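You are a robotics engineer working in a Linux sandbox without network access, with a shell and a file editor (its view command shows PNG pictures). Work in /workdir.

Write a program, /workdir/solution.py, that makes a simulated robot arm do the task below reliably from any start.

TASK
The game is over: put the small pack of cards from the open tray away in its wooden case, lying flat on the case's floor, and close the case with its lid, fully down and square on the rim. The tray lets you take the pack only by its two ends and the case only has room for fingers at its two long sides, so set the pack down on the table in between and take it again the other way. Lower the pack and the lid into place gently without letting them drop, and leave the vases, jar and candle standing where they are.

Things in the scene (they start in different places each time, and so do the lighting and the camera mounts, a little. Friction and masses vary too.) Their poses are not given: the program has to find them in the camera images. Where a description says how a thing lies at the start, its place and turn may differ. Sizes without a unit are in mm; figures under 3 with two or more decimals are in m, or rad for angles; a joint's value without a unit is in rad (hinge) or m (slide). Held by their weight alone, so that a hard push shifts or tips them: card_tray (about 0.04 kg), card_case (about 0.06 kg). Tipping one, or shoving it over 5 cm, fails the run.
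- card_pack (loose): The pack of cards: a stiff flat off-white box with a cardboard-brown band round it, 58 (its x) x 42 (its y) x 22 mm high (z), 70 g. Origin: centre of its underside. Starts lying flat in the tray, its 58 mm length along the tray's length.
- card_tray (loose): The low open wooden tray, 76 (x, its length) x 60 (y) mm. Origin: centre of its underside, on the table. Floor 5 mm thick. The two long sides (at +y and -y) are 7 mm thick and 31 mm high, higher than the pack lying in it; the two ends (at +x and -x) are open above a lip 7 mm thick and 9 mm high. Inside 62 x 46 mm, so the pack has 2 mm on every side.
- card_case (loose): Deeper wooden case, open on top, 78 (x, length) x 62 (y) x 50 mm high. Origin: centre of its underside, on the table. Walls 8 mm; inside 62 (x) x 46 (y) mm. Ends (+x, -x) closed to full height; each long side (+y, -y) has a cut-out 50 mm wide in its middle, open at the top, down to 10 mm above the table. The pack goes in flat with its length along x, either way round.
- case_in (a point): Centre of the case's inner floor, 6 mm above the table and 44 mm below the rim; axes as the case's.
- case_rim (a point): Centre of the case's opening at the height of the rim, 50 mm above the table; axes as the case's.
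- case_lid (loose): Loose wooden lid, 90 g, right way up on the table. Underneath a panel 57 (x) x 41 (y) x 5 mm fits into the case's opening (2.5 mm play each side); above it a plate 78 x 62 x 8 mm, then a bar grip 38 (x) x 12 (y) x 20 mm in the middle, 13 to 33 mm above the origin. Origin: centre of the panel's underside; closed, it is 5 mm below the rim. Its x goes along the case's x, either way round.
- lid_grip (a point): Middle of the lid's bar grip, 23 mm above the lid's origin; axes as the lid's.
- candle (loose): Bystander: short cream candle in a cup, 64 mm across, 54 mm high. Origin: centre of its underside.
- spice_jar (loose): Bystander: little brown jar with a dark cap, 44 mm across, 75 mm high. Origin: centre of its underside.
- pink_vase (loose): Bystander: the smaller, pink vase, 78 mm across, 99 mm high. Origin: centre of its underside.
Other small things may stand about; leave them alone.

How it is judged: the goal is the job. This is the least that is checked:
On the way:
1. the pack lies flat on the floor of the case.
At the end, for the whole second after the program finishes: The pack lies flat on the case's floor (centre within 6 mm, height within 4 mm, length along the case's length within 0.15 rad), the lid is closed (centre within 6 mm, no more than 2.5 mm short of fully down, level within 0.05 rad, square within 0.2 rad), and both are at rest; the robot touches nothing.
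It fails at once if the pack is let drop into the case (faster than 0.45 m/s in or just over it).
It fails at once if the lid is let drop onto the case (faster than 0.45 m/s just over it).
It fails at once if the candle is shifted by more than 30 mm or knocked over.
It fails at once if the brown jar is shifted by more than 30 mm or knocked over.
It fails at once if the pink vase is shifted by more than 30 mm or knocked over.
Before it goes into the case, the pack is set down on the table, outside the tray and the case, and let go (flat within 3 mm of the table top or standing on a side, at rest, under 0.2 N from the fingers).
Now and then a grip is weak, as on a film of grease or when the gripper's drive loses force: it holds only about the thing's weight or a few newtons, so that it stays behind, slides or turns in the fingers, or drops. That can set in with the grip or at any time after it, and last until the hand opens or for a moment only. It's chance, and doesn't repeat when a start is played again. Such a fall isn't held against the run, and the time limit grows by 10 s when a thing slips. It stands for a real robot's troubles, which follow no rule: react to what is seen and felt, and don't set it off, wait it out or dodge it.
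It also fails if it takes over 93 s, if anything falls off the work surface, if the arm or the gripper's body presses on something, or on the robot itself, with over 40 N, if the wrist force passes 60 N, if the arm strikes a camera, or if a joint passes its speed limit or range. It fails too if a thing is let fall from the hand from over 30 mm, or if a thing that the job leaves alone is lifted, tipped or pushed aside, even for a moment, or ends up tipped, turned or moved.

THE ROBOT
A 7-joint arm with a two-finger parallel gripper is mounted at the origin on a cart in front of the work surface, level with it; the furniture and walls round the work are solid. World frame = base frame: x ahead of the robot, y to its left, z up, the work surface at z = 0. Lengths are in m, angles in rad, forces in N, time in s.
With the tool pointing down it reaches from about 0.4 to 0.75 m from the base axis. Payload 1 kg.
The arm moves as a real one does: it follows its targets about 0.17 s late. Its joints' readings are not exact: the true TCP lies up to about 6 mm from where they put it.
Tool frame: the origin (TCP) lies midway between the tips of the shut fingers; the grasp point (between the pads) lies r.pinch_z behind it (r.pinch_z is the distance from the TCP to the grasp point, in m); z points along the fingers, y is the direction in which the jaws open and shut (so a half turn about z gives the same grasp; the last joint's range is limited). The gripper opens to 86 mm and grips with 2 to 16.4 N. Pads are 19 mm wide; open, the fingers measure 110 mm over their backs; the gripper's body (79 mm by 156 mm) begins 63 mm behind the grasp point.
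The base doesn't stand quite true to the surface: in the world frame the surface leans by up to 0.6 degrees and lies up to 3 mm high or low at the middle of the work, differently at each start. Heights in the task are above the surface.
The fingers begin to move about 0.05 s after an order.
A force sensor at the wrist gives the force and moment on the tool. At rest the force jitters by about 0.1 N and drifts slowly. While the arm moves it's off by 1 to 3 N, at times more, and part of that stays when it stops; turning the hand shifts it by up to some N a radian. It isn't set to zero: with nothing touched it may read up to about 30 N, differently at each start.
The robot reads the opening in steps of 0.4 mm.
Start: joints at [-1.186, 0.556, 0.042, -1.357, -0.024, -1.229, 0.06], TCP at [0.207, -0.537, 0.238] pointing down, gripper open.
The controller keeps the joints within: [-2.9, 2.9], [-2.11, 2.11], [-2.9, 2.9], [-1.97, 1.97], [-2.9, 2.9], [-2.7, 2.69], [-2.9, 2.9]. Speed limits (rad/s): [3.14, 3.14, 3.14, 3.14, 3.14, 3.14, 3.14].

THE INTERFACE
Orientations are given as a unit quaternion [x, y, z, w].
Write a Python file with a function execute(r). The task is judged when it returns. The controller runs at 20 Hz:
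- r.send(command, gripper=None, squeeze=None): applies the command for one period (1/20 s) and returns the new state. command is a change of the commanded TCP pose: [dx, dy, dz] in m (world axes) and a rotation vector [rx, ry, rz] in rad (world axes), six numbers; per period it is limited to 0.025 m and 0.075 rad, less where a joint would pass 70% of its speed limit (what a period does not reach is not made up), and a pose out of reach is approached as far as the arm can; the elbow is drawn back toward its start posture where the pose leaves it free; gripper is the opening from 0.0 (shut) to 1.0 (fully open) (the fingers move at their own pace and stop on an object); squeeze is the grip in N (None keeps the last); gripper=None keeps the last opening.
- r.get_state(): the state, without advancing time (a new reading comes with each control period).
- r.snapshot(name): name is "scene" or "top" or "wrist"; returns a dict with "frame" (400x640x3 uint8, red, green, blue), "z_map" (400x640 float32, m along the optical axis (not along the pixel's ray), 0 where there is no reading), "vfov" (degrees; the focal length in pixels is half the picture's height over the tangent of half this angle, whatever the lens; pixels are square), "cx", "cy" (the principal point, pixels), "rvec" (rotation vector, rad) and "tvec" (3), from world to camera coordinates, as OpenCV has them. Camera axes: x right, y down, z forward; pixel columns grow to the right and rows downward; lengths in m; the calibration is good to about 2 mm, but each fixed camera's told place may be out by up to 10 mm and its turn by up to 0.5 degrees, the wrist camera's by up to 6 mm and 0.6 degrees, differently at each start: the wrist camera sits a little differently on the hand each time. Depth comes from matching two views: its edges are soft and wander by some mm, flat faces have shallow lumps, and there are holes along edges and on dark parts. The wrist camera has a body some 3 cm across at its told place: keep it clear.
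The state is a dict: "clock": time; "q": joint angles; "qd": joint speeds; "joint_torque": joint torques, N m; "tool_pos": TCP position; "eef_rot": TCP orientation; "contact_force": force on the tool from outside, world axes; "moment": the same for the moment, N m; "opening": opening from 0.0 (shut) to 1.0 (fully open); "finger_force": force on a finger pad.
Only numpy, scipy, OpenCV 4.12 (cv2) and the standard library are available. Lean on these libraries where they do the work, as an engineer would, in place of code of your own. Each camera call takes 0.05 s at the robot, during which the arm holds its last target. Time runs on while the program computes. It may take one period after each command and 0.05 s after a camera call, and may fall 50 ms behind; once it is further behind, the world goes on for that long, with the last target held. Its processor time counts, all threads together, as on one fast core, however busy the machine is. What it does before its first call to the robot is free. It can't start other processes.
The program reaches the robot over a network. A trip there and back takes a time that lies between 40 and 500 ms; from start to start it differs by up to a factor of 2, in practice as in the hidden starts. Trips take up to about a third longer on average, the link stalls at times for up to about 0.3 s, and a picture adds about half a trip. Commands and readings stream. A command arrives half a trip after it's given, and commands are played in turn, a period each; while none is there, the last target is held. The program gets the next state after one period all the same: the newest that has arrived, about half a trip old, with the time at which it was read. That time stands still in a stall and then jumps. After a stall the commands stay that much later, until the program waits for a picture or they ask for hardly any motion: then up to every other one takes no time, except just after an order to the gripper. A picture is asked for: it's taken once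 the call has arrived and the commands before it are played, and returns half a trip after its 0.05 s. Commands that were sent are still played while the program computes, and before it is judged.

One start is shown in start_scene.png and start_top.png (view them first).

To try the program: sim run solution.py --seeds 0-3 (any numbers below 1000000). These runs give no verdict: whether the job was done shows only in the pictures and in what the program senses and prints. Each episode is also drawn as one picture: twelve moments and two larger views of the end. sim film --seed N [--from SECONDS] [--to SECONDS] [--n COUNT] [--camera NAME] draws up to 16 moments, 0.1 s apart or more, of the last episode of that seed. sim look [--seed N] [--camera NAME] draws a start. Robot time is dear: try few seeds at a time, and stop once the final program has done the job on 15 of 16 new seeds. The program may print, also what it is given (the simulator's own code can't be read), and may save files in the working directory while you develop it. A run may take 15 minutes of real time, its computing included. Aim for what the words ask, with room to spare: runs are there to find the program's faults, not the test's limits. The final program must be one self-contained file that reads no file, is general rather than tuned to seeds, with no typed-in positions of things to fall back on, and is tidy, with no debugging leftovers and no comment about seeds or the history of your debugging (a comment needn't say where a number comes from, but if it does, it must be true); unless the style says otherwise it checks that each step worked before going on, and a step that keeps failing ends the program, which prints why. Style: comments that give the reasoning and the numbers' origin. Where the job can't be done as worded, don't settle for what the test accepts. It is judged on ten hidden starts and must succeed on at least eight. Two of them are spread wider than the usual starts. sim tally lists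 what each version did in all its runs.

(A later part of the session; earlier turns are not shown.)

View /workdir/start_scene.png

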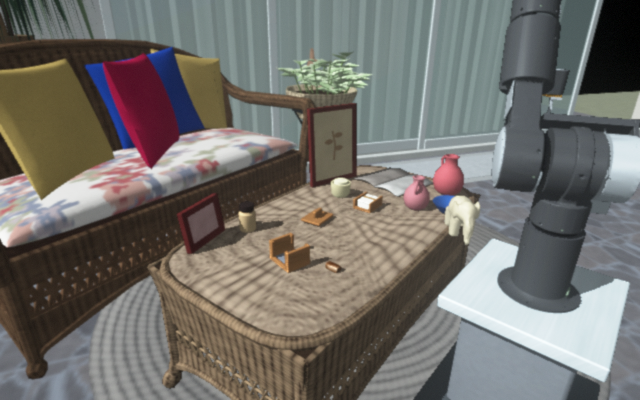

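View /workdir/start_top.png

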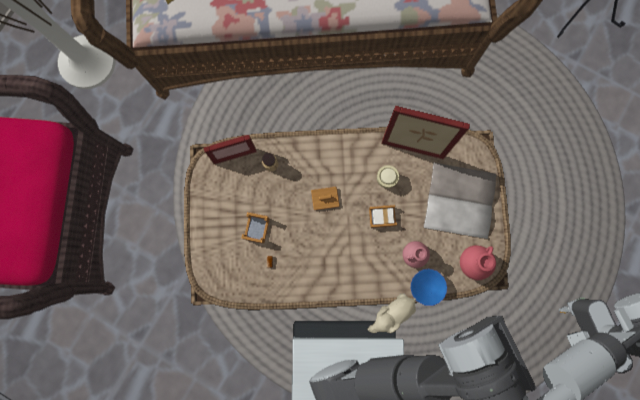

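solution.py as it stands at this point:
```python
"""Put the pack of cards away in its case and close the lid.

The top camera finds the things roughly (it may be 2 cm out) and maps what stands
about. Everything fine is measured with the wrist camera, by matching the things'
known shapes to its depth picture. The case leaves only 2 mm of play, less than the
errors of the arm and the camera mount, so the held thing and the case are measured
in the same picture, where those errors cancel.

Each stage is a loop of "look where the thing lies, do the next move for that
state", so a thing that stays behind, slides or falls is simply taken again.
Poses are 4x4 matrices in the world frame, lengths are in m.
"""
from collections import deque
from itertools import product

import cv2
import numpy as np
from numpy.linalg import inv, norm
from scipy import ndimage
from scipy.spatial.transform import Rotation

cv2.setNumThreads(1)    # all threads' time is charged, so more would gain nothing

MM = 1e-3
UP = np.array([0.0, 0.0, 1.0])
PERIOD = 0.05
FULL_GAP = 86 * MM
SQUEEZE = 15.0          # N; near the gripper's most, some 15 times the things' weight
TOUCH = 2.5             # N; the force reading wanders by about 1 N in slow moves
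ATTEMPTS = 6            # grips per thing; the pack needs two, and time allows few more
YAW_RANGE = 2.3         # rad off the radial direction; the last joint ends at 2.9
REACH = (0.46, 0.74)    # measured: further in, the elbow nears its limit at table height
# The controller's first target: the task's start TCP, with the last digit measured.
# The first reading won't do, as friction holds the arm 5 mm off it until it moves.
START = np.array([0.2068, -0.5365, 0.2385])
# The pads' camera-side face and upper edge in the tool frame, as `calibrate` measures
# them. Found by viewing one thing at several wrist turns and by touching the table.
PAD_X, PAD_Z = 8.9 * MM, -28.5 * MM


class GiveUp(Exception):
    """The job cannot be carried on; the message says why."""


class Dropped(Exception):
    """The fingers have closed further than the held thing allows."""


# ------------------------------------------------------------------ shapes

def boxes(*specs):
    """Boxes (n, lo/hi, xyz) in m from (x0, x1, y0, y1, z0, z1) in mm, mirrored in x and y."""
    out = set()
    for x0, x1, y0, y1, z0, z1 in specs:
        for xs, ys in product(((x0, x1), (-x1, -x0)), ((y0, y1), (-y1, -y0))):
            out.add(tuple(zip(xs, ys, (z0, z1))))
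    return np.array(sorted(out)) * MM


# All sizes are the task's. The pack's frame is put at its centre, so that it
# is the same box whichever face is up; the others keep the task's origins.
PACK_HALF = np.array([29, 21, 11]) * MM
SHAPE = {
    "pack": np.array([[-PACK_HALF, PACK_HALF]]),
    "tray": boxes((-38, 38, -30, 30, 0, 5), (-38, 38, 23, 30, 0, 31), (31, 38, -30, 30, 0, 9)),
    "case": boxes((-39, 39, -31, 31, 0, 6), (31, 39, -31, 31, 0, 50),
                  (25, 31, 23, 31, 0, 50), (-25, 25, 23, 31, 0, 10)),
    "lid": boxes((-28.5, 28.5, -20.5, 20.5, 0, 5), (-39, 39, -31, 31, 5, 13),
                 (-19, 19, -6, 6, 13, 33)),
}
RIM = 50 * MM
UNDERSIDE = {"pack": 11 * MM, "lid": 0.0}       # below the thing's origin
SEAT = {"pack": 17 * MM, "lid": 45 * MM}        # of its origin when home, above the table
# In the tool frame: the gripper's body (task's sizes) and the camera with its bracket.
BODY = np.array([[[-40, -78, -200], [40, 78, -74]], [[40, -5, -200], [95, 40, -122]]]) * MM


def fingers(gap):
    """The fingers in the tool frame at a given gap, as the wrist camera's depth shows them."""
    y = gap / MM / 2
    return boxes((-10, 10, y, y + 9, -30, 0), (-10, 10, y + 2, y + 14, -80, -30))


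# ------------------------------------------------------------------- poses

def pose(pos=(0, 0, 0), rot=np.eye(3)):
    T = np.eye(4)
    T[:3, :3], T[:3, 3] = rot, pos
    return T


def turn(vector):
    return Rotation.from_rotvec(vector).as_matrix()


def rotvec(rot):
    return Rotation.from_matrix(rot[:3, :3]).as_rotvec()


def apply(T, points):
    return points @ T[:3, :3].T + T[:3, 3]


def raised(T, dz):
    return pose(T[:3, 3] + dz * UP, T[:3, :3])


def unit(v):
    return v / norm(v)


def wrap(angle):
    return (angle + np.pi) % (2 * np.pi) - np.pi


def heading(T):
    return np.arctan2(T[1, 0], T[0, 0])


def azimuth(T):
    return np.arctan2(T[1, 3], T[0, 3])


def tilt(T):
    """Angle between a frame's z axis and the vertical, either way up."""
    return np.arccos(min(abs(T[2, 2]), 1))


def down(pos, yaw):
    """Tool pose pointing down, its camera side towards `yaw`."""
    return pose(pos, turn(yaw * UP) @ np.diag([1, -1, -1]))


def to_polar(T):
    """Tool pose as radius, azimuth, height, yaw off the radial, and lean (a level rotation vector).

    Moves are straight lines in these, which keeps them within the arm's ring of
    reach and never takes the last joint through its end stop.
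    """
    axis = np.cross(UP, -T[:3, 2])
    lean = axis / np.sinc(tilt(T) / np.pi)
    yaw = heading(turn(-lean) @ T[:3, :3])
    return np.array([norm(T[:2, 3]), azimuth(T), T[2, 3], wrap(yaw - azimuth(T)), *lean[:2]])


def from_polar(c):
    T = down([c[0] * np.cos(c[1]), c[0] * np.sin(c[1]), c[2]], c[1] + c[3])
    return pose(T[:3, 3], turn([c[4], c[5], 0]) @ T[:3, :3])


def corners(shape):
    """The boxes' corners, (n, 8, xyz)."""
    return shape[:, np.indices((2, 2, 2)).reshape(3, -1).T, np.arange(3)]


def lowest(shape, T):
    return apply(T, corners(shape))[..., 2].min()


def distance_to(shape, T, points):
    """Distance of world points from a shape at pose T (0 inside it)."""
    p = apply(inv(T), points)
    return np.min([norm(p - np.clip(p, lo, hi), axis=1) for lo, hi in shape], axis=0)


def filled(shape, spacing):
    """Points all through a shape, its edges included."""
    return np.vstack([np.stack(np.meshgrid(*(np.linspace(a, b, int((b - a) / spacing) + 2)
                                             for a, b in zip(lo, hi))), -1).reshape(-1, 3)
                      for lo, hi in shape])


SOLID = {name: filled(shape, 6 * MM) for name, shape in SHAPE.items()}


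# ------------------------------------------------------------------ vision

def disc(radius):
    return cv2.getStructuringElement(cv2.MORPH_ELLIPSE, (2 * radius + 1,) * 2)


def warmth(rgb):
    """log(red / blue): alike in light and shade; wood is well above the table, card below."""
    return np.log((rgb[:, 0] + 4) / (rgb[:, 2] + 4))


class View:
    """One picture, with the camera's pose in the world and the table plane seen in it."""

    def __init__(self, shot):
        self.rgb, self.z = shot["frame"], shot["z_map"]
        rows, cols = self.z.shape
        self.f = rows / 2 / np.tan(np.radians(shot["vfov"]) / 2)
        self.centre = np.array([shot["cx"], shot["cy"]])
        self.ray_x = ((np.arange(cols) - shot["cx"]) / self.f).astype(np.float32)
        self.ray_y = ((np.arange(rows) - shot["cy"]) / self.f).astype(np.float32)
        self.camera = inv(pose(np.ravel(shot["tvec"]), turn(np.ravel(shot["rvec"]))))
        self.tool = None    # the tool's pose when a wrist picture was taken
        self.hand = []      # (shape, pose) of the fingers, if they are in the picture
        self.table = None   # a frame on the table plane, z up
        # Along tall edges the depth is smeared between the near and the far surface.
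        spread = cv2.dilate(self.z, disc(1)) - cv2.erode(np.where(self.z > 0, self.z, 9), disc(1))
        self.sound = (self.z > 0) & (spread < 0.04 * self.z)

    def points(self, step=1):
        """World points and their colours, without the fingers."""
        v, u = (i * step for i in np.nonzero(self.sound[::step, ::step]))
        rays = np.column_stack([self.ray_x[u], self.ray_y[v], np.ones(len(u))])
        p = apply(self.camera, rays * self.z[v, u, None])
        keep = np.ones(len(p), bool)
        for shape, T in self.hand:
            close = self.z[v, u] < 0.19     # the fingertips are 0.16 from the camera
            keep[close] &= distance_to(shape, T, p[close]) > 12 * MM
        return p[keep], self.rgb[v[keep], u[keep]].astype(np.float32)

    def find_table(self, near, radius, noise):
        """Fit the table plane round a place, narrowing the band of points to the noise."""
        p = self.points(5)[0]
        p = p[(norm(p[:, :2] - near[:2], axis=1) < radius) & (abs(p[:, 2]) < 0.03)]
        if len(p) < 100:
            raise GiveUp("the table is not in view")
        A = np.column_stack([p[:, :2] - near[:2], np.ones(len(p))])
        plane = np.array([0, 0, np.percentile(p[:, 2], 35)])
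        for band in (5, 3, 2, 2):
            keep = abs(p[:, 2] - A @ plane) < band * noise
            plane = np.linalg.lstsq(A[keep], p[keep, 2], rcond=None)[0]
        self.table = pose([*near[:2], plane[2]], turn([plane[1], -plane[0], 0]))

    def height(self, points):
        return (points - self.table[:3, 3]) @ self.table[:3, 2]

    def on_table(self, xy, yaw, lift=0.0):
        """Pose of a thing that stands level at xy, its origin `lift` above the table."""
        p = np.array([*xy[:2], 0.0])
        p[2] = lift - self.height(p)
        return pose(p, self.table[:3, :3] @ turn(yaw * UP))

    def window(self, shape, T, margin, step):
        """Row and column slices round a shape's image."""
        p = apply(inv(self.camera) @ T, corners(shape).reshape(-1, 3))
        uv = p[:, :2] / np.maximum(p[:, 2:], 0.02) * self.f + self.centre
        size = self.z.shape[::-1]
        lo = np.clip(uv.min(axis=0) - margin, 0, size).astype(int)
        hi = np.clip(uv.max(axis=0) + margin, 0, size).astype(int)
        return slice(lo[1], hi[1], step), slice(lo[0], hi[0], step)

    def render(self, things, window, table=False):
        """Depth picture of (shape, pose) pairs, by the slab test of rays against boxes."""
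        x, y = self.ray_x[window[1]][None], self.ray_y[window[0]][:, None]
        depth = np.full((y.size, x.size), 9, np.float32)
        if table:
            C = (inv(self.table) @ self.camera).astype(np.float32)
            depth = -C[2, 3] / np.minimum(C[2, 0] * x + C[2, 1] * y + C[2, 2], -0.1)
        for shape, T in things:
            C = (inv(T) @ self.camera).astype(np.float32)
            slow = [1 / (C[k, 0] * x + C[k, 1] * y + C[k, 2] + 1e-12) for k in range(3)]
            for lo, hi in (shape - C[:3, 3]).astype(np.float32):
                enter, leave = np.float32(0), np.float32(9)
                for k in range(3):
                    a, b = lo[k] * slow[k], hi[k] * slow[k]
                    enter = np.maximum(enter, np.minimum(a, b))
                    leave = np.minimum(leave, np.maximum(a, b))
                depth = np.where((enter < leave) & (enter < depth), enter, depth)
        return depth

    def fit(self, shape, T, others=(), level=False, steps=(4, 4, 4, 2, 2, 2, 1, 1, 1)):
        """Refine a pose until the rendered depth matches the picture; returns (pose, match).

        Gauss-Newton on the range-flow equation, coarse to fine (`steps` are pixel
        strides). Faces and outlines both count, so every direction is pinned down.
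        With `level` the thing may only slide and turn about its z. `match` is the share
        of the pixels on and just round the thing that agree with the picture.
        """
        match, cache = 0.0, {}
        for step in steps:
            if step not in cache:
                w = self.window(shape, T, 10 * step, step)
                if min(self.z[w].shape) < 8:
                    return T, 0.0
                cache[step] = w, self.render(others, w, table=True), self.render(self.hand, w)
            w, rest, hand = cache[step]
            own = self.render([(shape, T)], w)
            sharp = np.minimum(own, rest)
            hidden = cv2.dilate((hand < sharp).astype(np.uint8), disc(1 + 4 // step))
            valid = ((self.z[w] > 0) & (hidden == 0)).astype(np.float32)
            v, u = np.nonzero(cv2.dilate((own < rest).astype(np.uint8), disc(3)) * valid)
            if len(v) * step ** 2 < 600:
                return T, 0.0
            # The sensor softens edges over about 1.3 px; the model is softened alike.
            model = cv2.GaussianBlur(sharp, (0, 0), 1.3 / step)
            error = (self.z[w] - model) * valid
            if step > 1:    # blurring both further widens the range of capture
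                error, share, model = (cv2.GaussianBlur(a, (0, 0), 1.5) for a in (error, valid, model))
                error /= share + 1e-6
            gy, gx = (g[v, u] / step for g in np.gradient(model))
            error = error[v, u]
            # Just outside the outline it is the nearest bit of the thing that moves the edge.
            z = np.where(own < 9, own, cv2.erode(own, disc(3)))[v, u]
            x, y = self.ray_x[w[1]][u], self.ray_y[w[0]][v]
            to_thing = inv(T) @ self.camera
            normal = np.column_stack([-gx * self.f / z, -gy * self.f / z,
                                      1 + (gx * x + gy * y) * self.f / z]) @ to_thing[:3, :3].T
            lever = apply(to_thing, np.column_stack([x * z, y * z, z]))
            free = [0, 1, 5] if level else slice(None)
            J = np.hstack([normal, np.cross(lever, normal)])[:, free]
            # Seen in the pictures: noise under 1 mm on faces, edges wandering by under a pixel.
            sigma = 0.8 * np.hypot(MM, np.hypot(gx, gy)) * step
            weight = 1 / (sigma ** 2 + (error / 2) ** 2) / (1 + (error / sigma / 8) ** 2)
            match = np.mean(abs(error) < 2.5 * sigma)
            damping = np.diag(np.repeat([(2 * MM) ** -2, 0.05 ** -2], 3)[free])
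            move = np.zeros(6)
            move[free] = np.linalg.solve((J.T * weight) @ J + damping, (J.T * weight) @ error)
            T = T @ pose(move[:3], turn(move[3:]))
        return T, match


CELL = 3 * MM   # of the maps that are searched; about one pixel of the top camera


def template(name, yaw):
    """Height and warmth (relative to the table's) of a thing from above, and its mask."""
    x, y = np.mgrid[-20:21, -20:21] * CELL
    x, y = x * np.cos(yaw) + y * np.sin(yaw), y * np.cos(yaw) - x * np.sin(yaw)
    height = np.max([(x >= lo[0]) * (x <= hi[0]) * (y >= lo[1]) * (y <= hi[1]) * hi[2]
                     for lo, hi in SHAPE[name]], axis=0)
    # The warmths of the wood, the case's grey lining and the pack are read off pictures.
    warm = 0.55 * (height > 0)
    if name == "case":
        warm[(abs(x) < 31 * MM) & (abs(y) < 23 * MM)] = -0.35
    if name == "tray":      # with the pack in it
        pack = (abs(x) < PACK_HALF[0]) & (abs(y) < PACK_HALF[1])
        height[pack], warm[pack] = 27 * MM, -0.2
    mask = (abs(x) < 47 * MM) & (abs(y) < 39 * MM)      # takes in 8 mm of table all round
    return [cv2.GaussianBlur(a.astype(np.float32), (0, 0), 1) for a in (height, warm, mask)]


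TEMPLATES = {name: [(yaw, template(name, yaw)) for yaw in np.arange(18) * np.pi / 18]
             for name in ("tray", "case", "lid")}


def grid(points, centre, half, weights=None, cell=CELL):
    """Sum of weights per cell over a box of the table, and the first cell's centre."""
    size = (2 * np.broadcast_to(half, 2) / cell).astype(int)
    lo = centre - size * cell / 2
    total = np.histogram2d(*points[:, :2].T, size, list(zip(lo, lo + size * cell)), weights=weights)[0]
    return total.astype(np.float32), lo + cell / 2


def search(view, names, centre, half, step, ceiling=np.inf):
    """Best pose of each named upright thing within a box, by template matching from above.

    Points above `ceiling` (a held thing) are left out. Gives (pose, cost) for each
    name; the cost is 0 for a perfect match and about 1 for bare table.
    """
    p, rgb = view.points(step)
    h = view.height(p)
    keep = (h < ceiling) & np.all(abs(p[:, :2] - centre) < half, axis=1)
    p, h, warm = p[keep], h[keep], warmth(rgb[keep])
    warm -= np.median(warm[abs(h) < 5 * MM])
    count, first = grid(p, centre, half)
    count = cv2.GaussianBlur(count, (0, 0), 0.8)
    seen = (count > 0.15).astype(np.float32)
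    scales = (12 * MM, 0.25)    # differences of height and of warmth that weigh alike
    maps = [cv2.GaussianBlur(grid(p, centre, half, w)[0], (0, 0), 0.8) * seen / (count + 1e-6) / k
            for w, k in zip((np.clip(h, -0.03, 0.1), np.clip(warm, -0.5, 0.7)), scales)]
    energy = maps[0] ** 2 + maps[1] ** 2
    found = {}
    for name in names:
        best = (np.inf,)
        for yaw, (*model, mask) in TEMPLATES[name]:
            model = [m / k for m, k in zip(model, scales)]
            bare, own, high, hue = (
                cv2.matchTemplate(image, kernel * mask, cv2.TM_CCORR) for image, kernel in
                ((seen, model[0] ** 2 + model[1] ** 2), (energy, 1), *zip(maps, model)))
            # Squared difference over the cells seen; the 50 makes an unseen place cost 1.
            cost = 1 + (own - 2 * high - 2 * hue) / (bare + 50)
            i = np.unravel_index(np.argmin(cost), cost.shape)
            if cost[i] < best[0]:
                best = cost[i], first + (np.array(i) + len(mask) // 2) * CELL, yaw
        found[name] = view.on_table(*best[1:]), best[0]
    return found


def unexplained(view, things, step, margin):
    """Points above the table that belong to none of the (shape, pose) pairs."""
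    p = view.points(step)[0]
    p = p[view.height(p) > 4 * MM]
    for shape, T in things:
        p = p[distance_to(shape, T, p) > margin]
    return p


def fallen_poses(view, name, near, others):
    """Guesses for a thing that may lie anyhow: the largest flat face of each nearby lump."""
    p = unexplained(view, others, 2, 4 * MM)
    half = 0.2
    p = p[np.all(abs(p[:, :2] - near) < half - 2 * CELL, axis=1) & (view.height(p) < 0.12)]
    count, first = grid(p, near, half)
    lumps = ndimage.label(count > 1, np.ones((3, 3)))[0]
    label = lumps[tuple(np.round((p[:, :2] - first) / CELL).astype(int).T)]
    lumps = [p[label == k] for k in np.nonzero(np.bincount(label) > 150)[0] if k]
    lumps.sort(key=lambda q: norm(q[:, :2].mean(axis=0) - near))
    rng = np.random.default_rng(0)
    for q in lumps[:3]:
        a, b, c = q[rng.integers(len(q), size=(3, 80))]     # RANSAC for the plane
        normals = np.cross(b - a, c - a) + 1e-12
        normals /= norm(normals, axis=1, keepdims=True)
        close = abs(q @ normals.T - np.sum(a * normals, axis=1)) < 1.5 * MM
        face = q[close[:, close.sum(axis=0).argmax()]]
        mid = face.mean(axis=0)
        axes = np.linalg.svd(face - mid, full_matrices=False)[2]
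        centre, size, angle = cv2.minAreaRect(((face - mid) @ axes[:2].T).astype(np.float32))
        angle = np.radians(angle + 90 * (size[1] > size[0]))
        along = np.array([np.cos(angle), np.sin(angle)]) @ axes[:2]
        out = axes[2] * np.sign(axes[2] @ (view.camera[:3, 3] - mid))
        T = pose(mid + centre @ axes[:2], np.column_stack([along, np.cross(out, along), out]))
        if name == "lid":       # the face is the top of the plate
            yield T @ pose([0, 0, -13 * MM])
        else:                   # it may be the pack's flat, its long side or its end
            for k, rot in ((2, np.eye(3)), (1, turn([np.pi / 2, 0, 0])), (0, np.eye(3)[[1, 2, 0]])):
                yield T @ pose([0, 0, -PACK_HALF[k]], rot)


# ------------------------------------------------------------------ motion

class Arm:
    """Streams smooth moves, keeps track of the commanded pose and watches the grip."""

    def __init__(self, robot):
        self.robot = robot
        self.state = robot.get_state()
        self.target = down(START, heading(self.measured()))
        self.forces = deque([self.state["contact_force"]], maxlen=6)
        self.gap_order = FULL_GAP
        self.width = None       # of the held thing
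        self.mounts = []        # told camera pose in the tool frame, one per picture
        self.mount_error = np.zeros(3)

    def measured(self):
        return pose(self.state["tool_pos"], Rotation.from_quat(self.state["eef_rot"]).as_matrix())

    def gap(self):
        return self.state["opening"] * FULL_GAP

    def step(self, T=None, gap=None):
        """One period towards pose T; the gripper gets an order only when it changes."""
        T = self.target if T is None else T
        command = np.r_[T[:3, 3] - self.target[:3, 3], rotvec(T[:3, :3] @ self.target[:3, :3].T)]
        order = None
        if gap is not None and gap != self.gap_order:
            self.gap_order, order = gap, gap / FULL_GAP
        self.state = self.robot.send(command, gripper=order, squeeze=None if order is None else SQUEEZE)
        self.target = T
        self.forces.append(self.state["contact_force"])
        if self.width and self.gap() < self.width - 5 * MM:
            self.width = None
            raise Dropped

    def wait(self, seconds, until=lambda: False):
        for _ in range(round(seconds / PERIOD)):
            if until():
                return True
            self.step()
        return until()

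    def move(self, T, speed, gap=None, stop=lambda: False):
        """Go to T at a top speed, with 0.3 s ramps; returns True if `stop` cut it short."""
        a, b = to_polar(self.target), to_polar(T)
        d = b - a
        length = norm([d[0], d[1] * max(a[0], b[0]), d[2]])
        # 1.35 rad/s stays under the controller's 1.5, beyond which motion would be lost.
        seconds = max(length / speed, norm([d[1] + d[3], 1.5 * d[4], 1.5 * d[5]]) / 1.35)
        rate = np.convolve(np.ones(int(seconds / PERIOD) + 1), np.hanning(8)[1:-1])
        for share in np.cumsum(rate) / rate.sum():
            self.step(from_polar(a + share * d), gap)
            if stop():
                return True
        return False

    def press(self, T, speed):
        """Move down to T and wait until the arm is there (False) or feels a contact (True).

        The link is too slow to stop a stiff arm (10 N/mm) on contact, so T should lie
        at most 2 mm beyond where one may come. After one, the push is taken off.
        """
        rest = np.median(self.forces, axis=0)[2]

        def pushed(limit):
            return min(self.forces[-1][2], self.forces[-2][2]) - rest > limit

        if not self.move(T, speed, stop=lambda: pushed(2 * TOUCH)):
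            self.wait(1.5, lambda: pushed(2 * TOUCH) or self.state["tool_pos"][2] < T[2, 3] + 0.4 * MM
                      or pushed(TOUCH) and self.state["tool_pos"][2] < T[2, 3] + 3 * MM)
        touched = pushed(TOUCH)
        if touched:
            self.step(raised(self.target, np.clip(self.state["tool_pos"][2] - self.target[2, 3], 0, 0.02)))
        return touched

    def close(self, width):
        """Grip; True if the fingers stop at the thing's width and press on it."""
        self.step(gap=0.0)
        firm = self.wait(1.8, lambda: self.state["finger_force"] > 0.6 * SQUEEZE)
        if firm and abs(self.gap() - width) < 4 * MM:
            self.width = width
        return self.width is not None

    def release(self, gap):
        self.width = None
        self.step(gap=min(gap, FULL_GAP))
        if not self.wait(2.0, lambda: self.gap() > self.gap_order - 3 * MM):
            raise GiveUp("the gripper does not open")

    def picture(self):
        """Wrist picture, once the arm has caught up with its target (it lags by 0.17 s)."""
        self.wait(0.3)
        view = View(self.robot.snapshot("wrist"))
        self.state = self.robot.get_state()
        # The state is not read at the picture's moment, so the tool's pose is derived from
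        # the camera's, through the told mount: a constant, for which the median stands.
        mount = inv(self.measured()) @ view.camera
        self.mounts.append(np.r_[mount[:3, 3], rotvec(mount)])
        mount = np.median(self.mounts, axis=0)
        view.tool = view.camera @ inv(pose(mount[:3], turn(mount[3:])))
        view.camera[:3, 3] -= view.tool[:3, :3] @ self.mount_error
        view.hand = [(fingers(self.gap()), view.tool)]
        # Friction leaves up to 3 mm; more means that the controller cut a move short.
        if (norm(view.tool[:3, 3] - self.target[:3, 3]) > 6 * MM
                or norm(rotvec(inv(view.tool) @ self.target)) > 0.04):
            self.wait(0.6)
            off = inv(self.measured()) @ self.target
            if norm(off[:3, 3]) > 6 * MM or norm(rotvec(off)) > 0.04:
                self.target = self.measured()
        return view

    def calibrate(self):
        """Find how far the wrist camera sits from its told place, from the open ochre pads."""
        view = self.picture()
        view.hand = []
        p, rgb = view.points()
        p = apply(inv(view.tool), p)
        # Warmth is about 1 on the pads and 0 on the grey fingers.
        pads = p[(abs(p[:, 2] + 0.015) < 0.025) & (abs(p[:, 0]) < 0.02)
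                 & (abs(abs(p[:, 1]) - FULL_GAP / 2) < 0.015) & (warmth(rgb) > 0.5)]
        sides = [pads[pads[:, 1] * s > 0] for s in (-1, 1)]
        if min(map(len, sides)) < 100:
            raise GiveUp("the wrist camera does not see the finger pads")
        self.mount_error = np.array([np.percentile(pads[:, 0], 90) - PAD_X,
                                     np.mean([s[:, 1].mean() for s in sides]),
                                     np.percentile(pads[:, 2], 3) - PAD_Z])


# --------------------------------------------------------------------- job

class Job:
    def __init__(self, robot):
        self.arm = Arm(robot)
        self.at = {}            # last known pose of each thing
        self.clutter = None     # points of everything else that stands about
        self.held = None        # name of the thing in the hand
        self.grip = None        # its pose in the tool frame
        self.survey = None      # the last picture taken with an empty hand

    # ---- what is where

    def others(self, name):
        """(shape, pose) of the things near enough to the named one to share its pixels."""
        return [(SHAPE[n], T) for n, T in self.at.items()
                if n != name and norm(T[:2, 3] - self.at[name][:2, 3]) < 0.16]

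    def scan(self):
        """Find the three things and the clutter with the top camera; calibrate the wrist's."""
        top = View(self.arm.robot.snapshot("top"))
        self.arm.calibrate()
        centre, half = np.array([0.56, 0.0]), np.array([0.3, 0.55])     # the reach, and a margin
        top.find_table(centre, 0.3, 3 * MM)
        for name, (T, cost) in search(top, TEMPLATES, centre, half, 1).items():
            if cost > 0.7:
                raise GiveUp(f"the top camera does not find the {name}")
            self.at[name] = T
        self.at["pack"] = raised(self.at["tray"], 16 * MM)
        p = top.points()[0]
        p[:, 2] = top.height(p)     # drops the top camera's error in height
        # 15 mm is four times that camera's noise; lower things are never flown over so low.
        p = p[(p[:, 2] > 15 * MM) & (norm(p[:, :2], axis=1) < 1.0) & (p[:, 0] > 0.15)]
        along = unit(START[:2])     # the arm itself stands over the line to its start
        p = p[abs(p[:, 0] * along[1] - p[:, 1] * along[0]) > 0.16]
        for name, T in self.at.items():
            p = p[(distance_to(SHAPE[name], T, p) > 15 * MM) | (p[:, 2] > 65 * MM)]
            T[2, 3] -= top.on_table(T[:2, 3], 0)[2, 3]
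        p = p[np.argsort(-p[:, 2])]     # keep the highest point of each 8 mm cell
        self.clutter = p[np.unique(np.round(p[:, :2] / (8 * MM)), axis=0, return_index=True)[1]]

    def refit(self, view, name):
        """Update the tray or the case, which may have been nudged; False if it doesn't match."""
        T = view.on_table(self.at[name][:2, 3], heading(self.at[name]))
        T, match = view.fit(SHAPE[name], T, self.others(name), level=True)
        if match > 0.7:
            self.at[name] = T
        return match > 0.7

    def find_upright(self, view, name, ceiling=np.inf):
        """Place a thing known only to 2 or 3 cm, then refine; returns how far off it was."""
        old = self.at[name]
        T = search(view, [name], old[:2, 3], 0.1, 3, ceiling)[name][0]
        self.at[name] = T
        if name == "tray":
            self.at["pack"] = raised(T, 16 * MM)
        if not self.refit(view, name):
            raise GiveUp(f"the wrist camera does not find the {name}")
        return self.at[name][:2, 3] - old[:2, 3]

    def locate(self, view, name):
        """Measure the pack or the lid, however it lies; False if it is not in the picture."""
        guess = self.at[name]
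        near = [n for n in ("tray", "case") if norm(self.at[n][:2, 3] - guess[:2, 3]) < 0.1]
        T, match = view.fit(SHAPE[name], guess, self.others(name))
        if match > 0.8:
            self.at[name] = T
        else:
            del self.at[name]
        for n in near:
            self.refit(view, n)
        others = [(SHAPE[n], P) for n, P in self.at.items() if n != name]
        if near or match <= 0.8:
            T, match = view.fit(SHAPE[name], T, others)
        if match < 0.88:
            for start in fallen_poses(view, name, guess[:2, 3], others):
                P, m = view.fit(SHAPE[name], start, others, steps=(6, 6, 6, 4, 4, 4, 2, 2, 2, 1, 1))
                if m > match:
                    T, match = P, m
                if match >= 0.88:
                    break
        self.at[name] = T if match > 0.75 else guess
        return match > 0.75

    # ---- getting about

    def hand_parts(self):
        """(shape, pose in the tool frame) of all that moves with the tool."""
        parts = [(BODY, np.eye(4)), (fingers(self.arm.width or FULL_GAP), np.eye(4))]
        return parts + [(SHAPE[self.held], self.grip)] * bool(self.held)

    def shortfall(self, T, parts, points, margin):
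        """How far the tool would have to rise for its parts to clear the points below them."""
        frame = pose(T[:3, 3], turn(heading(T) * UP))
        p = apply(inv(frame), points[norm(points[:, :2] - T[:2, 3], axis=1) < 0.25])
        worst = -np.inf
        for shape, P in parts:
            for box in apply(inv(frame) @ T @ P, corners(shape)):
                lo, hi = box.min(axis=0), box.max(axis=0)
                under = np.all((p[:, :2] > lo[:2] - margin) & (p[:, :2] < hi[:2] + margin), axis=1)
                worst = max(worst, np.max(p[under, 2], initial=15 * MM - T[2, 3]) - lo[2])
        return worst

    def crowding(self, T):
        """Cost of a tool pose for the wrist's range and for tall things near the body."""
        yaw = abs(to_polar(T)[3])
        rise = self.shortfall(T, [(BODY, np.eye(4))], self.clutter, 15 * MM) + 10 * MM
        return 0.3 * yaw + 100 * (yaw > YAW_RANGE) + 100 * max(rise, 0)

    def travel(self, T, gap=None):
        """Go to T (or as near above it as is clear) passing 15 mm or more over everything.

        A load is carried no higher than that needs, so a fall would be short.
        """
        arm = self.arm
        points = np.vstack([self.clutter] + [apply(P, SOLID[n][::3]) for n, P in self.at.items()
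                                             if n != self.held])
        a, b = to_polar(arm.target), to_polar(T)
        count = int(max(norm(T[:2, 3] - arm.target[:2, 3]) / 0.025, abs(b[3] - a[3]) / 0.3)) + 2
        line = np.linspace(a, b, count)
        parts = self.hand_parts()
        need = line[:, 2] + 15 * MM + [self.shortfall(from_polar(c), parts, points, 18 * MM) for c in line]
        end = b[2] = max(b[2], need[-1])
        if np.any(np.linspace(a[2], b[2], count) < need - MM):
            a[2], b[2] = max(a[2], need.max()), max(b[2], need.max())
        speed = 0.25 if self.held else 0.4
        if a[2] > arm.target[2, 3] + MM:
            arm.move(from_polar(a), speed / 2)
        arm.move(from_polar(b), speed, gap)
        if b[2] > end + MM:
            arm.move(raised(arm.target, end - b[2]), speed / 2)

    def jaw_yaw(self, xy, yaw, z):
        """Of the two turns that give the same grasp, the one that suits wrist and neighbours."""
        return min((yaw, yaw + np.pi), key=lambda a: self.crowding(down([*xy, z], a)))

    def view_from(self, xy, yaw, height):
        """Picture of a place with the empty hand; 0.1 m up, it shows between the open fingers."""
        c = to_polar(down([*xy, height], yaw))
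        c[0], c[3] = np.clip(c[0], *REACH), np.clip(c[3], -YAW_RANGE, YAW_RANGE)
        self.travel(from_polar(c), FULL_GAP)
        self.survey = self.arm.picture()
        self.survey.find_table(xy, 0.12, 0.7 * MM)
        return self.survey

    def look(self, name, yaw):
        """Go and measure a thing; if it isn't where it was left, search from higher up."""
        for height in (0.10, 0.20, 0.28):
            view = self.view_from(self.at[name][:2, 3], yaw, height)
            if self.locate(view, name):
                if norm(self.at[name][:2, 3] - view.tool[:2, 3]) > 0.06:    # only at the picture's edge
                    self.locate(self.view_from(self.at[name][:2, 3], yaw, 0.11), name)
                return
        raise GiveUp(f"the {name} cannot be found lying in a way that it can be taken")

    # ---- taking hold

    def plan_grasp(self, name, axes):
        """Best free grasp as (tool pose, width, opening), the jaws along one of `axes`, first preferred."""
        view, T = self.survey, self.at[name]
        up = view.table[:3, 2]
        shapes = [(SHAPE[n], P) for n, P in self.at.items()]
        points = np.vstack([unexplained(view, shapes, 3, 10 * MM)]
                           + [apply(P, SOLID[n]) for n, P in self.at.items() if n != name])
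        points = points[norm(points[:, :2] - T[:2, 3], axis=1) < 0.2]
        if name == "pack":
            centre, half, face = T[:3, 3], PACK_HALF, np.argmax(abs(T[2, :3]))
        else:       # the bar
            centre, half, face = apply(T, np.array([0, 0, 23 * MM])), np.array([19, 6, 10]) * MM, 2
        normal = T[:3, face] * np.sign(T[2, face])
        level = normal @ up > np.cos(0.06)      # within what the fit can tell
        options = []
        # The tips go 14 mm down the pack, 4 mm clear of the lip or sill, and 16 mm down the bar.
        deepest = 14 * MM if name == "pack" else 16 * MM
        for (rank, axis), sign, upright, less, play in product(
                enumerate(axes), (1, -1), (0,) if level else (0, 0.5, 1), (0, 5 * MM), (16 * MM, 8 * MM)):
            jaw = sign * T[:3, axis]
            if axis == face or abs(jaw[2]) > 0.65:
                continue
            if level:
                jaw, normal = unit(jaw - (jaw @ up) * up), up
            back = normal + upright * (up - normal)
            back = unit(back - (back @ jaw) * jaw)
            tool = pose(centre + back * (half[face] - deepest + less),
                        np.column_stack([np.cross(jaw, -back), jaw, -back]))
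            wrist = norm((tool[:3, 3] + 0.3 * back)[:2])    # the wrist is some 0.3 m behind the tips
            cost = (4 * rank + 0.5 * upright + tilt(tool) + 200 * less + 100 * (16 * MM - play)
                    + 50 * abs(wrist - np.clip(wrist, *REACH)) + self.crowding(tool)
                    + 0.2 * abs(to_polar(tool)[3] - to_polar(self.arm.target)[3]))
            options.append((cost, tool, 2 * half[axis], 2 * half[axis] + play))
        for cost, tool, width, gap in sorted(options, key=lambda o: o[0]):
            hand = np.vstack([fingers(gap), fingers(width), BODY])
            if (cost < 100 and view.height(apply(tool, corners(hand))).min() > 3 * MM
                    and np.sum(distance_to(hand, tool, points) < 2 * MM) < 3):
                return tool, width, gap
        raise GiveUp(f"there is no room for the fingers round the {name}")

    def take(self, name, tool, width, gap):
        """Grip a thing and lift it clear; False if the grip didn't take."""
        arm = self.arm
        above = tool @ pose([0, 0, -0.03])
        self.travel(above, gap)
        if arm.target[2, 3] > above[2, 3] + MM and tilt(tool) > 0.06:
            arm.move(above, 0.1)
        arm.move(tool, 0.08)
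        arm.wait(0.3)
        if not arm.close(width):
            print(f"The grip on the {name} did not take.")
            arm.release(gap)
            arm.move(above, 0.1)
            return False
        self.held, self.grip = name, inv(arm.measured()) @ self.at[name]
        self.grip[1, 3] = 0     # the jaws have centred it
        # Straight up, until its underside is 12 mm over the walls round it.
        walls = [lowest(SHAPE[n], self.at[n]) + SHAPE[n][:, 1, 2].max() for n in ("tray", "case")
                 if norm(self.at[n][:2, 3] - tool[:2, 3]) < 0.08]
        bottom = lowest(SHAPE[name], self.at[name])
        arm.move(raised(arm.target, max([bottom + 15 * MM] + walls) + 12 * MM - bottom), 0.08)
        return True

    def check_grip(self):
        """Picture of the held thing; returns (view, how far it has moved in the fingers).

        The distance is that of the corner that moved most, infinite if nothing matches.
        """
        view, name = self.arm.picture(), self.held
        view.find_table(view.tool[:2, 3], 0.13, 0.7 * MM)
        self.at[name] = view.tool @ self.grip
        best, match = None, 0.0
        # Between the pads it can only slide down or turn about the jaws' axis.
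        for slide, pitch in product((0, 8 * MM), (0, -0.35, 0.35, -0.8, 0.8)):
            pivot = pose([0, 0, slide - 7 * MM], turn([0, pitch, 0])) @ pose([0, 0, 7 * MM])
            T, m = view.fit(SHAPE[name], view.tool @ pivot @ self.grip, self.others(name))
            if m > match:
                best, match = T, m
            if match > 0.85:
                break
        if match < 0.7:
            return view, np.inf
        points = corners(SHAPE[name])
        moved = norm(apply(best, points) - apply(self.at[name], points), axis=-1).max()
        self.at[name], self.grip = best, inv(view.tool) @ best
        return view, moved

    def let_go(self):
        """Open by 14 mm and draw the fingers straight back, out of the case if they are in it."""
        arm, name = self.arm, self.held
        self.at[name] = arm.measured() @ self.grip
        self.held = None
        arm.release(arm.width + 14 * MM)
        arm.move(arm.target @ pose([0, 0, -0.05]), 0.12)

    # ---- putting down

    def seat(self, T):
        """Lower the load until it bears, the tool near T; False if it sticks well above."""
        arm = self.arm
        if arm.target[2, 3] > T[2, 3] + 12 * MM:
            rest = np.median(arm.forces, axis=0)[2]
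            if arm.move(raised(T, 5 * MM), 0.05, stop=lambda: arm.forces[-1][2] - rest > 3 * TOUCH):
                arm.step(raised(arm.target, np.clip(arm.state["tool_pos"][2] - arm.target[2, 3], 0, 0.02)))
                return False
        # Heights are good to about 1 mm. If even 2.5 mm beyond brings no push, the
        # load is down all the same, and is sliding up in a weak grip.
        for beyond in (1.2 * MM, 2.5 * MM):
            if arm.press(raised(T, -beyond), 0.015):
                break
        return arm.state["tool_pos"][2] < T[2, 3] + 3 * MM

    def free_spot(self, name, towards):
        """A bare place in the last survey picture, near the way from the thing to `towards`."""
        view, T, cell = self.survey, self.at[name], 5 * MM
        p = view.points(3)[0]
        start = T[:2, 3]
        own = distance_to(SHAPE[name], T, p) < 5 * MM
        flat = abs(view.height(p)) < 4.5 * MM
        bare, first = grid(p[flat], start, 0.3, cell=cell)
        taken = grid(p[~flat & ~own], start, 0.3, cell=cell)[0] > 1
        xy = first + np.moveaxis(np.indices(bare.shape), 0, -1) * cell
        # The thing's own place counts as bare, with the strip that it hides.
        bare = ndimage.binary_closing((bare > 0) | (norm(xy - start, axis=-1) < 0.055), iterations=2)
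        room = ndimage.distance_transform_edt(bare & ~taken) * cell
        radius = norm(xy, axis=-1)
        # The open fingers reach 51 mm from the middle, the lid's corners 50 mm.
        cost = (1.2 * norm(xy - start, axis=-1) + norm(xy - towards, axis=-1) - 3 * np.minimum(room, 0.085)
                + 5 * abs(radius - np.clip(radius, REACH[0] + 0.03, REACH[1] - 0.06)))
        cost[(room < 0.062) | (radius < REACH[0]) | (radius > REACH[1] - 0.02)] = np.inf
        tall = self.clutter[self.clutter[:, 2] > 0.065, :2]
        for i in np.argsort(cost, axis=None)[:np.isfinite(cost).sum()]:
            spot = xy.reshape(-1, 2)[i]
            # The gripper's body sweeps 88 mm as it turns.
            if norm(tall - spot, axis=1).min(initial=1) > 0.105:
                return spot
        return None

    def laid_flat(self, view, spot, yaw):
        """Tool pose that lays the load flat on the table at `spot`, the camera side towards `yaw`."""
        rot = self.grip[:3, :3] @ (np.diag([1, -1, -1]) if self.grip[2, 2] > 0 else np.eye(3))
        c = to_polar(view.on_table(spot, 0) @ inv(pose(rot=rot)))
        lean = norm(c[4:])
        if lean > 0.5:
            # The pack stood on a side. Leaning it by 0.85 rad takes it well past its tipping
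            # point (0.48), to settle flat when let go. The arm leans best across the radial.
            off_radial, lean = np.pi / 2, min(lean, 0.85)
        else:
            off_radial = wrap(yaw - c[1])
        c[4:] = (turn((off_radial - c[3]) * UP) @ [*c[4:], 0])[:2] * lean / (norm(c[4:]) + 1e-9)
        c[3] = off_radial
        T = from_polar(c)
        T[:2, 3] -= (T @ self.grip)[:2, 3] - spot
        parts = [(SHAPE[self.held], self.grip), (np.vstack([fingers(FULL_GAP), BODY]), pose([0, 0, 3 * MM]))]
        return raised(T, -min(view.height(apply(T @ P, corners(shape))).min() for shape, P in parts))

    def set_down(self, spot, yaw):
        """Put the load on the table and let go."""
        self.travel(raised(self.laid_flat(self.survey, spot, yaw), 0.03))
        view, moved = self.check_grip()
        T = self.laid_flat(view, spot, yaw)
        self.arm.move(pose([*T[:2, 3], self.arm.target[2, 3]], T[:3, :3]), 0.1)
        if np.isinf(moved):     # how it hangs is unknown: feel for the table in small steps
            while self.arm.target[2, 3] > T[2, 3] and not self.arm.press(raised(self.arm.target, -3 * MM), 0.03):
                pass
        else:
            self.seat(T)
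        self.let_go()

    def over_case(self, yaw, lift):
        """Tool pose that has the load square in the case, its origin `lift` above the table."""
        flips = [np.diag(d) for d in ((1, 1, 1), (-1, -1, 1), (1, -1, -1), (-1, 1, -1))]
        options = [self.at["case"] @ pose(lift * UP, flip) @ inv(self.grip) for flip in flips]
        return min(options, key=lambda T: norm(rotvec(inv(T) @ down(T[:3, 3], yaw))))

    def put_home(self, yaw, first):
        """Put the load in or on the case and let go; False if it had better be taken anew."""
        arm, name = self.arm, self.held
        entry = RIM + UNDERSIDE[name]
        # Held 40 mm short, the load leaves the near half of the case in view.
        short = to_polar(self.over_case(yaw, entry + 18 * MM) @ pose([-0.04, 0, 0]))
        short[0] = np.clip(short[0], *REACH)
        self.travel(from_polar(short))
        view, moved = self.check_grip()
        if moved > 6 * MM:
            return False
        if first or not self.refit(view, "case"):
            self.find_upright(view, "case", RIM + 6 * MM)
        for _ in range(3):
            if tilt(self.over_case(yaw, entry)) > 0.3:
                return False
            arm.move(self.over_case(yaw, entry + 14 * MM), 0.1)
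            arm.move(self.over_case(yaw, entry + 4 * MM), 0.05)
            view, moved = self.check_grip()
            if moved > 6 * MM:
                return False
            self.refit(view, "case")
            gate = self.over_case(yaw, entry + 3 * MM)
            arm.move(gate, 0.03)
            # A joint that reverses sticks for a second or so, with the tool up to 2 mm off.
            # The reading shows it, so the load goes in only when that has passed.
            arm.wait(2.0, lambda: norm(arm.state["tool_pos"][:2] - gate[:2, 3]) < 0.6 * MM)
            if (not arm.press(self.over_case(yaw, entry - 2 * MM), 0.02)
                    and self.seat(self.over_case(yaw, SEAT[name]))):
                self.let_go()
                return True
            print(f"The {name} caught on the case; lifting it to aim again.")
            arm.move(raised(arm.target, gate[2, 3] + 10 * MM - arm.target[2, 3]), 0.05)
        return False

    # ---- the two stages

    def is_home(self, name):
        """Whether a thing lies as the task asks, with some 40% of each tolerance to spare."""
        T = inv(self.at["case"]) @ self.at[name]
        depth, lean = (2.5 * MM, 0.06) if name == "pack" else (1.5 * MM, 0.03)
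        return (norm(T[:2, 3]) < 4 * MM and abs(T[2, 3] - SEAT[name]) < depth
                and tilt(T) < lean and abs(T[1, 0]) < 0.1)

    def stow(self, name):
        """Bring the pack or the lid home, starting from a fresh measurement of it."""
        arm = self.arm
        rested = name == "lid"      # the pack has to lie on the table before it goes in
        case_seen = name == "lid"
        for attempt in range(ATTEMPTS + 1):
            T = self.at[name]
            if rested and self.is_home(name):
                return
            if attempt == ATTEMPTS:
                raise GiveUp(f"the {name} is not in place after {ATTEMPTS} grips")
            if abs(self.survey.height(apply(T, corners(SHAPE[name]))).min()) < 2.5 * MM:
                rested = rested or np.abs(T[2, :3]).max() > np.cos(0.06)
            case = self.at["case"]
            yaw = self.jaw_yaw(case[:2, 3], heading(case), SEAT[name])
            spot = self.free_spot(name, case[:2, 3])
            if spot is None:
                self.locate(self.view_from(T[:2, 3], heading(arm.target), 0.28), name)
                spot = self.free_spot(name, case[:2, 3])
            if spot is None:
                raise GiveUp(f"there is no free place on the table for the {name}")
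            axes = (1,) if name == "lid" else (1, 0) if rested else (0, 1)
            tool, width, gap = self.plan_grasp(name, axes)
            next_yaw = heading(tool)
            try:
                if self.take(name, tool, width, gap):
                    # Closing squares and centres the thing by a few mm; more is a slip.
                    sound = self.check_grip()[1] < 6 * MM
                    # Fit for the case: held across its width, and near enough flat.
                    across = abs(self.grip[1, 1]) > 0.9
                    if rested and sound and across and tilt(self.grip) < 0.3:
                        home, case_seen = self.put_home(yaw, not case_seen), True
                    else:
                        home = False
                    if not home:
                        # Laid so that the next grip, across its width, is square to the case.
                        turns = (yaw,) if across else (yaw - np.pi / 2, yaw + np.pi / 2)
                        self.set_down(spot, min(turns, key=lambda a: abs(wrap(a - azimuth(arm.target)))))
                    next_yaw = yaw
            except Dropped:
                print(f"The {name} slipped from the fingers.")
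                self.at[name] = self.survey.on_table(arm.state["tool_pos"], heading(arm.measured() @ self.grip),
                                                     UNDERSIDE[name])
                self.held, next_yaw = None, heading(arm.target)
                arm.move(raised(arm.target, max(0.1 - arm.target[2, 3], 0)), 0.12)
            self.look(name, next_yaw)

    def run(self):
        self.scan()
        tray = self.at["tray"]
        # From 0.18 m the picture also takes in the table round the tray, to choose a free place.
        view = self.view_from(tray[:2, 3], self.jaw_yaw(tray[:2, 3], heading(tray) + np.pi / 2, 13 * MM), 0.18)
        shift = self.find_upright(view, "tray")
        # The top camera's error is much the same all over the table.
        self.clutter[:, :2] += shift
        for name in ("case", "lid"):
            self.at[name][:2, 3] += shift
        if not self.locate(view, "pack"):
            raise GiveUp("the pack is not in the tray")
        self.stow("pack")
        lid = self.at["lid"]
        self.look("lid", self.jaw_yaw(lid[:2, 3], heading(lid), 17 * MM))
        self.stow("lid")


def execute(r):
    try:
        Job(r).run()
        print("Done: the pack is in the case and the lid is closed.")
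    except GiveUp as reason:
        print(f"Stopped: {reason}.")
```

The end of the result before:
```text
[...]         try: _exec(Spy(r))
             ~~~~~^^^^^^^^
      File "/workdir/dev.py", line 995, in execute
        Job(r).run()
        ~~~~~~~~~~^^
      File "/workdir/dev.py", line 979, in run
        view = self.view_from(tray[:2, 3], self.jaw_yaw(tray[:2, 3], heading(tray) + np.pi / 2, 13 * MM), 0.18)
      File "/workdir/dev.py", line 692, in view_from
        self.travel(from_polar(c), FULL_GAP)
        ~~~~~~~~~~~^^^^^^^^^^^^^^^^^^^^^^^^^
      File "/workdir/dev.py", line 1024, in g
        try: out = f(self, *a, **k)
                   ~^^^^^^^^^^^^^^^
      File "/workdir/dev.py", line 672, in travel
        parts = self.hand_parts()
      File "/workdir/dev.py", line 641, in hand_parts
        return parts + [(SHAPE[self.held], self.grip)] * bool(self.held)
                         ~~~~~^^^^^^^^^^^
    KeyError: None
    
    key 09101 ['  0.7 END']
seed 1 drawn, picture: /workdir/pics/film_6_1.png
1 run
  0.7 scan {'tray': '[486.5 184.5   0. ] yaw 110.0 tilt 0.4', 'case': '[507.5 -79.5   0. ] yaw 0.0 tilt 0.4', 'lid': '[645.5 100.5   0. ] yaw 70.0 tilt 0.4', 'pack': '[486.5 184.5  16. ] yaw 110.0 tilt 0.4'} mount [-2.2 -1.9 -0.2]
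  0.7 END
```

```bash
cd /workdir; python3 - <<'E'
s=open('solution.py').read()
s=s.replace("return parts + [(SHAPE[self.held], self.grip)] * bool(self.held)","return parts + ([(SHAPE[self.held], self.grip)] if self.held else [])")
open('solution.py','w').write(s)
E
wc solution.py; cat solution.py wrap.py > dev.py; sim run dev.py --seeds 1; cat d/r_*.txt
```

```text
  998  6593 48503 solution.py
seed 1: ran (72.6 s, 0.78 s of it while the program computed)
  peaks (forces smoothed over 0.04 s; joint_speed as a share of its limit): {'wrist_N': 6.31, 'joint_speed': 0.43}
  printed:
    Stopped: the pack is not in place after 6 grips.
    key 09101 [' 71.1 END']
seed 1 drawn, picture: /workdir/pics/film_7_1.png
1 run
  0.7 scan {'tray': '[486.5 184.5   0. ] yaw 110.0 tilt 0.4', 'case': '[507.5 -79.5   0. ] yaw 0.0 tilt 0.4', 'lid': '[645.5 100.5   0. ] yaw 70.0 tilt 0.4', 'pack': '[486.5 184.5  16. ] yaw 110.0 tilt 0.4'} mount [-2.2 -1.9 -0.2]
  3.5 travel [486.5 184.5 180. ] yaw 20.0 tilt 0.0
  4.1   refit tray True [495.  169.4   0.7] yaw 106.5 tilt 0.4 {t0.94}
  4.1   refit tray True [495.  169.4   0.7] yaw 106.6 tilt 0.4 {p0.96 t0.95}
  4.1 locate pack True [494.4 168.1  16.6] yaw 106.2 tilt 0.5 h 15.9 rel [-21.7 262.8  15.4] yaw 106.2 tilt 0.6 {p0.97} shot 2 err [-0.9 -1.6  1.7]
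  4.1 spot [526.9  40.6]
  4.1 plan [494.3 168.1  13.6] yaw 16.2 tilt 0.4 58 74
  4.8 travel [494.5 168.   47. ] yaw 16.2 tilt 0.4
  6.2 close True 58.1 15.0 err [-1.3 -0.5 -0.4]
  7.5 grip [ 2.   0.2 -3.8] yaw -90.4 tilt 0.2 moved 1.2 {p0.99} shot 3 err [-0.2 -0.1 -0.2] ff 15.0
  9.6 travel [526.7  38.6  37.8] yaw 90.0 tilt 0.5
 10.2 grip [ 2.   0.  -3.6] yaw -90.6 tilt 0.2 moved 0.3 {p0.99} shot 4 err [-3.1 -0.2 -0.5] ff 15.0
 12.3 press True err [-0.   0.1  0.7] fz [-6.  -3.7 -3.8 -2.6 -2.1 -1.7]
 14.7 travel [526.8  40.7 100. ] yaw 0.0 tilt 0.0
 15.3 locate pack True [527.1  40.4  11.8] yaw -179.9 tilt 0.1 h 10.9 rel [ 11.1 135.   11.3] yaw -179.9 tilt 0.3 {p0.99} shot 5 err [1.1 0.6 2.6]
 15.3 spot [529.6  42.9]
 15.3 plan [527.1  40.4   8.8] yaw 0.1 tilt 0.2 42 58
 15.7 travel [527.3  40.4  38.8] yaw 0.1 tilt 0.2
 17.0 close True 42.2 15.0 err [-0.8 -0.2 -1.6]
 18.2 grip [ 0.3  0.1 -4.5] yaw 179.7 tilt 0.3 moved 0.7 {p0.99} shot 6 err [-0.7 -0.2 -0.4] ff 15.0
 19.6 travel [476.1 -94.6  75. ] yaw -0.3 tilt 0.7
 20.2 grip [ 0.4  0.1 -4.6] yaw 179.8 tilt 0.3 moved 0.2 {p0.99} shot 7 err [ 0.8 -0.2  0.5] ff 15.0
 20.2   refit case True [514.5 -95.5   1.1] yaw -5.4 tilt 0.3 {c0.99}
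 22.0 grip [ 0.5  0.2 -4.6] yaw 179.4 tilt 0.3 moved 0.4 {p0.99} shot 8 err [0.8 0.2 0.4] ff 15.0
 22.0   refit case True [514.6 -95.9   1. ] yaw -4.8 tilt 0.3 {c0.97}
 23.3 press False err [ 0.1 -0.   0.3] fz [-6.  -6.1 -5.8 -5.8 -5.9 -5.8]
 25.3 press True err [ 0.2 -0.1  1.1] fz [-6.  -5.8 -3.4 -1.8 -0.7 -0. ]
 27.0 travel [514.9 -96.  100. ] yaw 0.0 tilt 0.0
 27.6   refit case True [515.1 -96.    1. ] yaw -4.8 tilt 0.3 {p0.94 c0.93}
 27.6 locate pack True [521.7 -96.5  17.9] yaw 175.1 tilt 0.7 h 17.0 rel [ 6.5  0.1 17. ] yaw 180.0 tilt 0.4 {p0.96} shot 9 err [-0.1  0.1 -0.4]
 27.6 spot [544.2   1. ]
 27.6 plan [521.7 -96.5  14.9] yaw -4.9 tilt 0.3 42 58
 28.0 travel [521.8 -96.5  65.9] yaw -4.9 tilt 0.3
 29.6 close True 41.9 15.0 err [ 0.1 -0.   0.2]
 31.1 grip [-6.4  0.1 -2.8] yaw -180.0 tilt 0.2 moved 6.4 {p0.99} shot 10 err [-0.3 -0.2 -0.4] ff 15.0
 32.7 travel [550.5   0.6  39.4] yaw -4.8 tilt 0.1
 33.3 grip [-6.4  0.1 -2.8] yaw -179.9 tilt 0.2 moved 0.1 {p0.99} shot 11 err [0.5 0.4 0.6] ff 15.0
 35.4 press True err [-0.  -0.   0.8] fz [-5.5 -5.6 -4.3 -3.3 -2.5 -1.9]
 37.1 travel [544.1   1.  100. ] yaw -4.8 tilt 0.0
 37.6 locate pack True [544.5   1.1  11.6] yaw 175.3 tilt 0.2 h 10.9 rel [21.  99.3 10.8] yaw -179.8 tilt 0.2 {p0.99} shot 12 err [ 0.3  0.2 -0.4]
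 37.6 spot [572.   -1.4]
 37.6 plan [544.5   1.2   8.6] yaw -4.7 tilt 0.3 42 58
 38.0 travel [544.6   1.1  65.9] yaw -4.7 tilt 0.3
 39.6 close True 41.9 15.0 err [ 0.1 -0.   0.2]
 40.8 grip [-0.5  0.2 -2.9] yaw 179.6 tilt 0.3 moved 0.7 {p0.99} shot 13 err [-0.8  0.5 -1. ] ff 15.0
 42.1 travel [476.1 -92.2  77.6] yaw -5.2 tilt 0.6
 42.7 grip [-0.4  0.1 -2.9] yaw 179.9 tilt 0.4 moved 0.4 {p0.99} shot 14 err [1.1 1.  0.3] ff 15.0
 42.7   refit case True [512.8 -95.5   1.1] yaw -5.7 tilt 0.3 {c0.99}
 44.4 grip [-0.4  0.1 -2.9] yaw 179.7 tilt 0.4 moved 0.2 {p0.99} shot 15 err [ 1.5 -0.3  0.9] ff 15.0
 44.4   refit case True [512.7 -95.8   1. ] yaw -5.1 tilt 0.3 {c0.97}
 45.5 press False err [-0.1 -0.1  0.4] fz [-5.6 -5.8 -5.6 -5.7 -5.8 -5.8]
 47.4 press True err [0.2 0.1 0.7] fz [-6.  -5.8 -3.9 -3.1 -2.3 -2.7]
 49.1 travel [513.  -95.8 100. ] yaw -4.8 tilt 0.0
 49.7   refit case True [512.8 -95.9   1. ] yaw -5.2 tilt 0.3 {p0.95 c0.95}
 49.7 locate pack True [517.6 -96.1  18. ] yaw 175.2 tilt 0.5 h 17.0 rel [ 4.7  0.3 17. ] yaw -179.6 tilt 0.3 {p0.96} shot 16 err [-0.3 -0.2 -0.5]
 49.7 spot [555.1   1.4]
 49.7 plan [517.6 -96.1  15. ] yaw -4.8 tilt 0.3 42 58
 50.1 travel [517.7 -96.1  65.9] yaw -4.8 tilt 0.3
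 51.6 close True 41.9 15.0 err [ 0.2 -0.   0.2]
 53.2 grip [-5.  -0.  -2.9] yaw -179.7 tilt 0.2 moved 5.0 {p0.98} shot 17 err [-0.4  0.1 -0.5] ff 15.0
 53.9 travel [478.2 -93.   77.4] yaw -4.9 tilt 0.5
 54.5 grip [-4.9  0.  -2.9] yaw -179.6 tilt 0.2 moved 0.1 {p0.98} shot 18 err [ 1.1 -0.4  0.4] ff 15.0
 54.5   refit case True [510.2 -95.    1.1] yaw -5.6 tilt 0.3 {c0.98}
 56.2 grip [-4.8  0.2 -2.9] yaw -179.7 tilt 0.2 moved 0.2 {p0.98} shot 19 err [ 1.4 -0.3  0.9] ff 15.0
 56.2   refit case True [510.  -95.3   1.1] yaw -5.2 tilt 0.3 {c0.95}
 57.2 press False err [-0.1 -0.   0.3] fz [-5.6 -5.6 -5.8 -5.9 -5.9 -6.1]
 59.1 press True err [ 0.2 -0.1  1.1] fz [-5.9 -5.7 -6.2 -1.3 -3.1 -1.4]
 60.5 travel [510.2 -95.4 100. ] yaw -5.2 tilt 0.0
 61.1   refit case True [510.4 -95.4   1. ] yaw -5.2 tilt 0.3 {p0.94 c0.93}
 61.1 locate pack True [517.1 -95.8  18. ] yaw 175.8 tilt 0.7 h 17.0 rel [ 6.7  0.2 17. ] yaw -179.0 tilt 0.5 {p0.96} shot 20 err [-0.   0.1 -0.5]
 61.1 spot [549.6   1.7]
 61.1 plan [517.1 -95.8  15. ] yaw -4.2 tilt 0.3 42 58
 61.5 travel [517.2 -95.8  66. ] yaw -4.2 tilt 0.3
 63.0 close True 42.2 14.9 err [0.2 0.  0.1]
 64.6 grip [-7.   0.  -2.8] yaw -179.2 tilt 0.3 moved 7.2 {p0.99} shot 21 err [-0.5  0.1 -0.4] ff 14.9
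 66.2 travel [556.6   1.1  39.3] yaw -5.2 tilt 0.0
 66.7 grip [-7.   0.  -2.8] yaw -179.2 tilt 0.3 moved 0.1 {p0.99} shot 22 err [0.4 0.5 0.7] ff 14.9
 68.9 press True err [ 0.  -0.   0.8] fz [-5.6 -2.7 -3.8 -2.8 -2.4 -1.5]
 70.6 travel [549.6   1.7 100. ] yaw -5.2 tilt 0.0
 71.1 locate pack True [549.8   2.   11.6] yaw 174.3 tilt 0.1 h 10.9 rel [ 30.3 100.5  10.8] yaw 179.5 tilt 0.2 {p0.99} shot 23 err [ 0.1  0.5 -0.7]
 71.1 END
```

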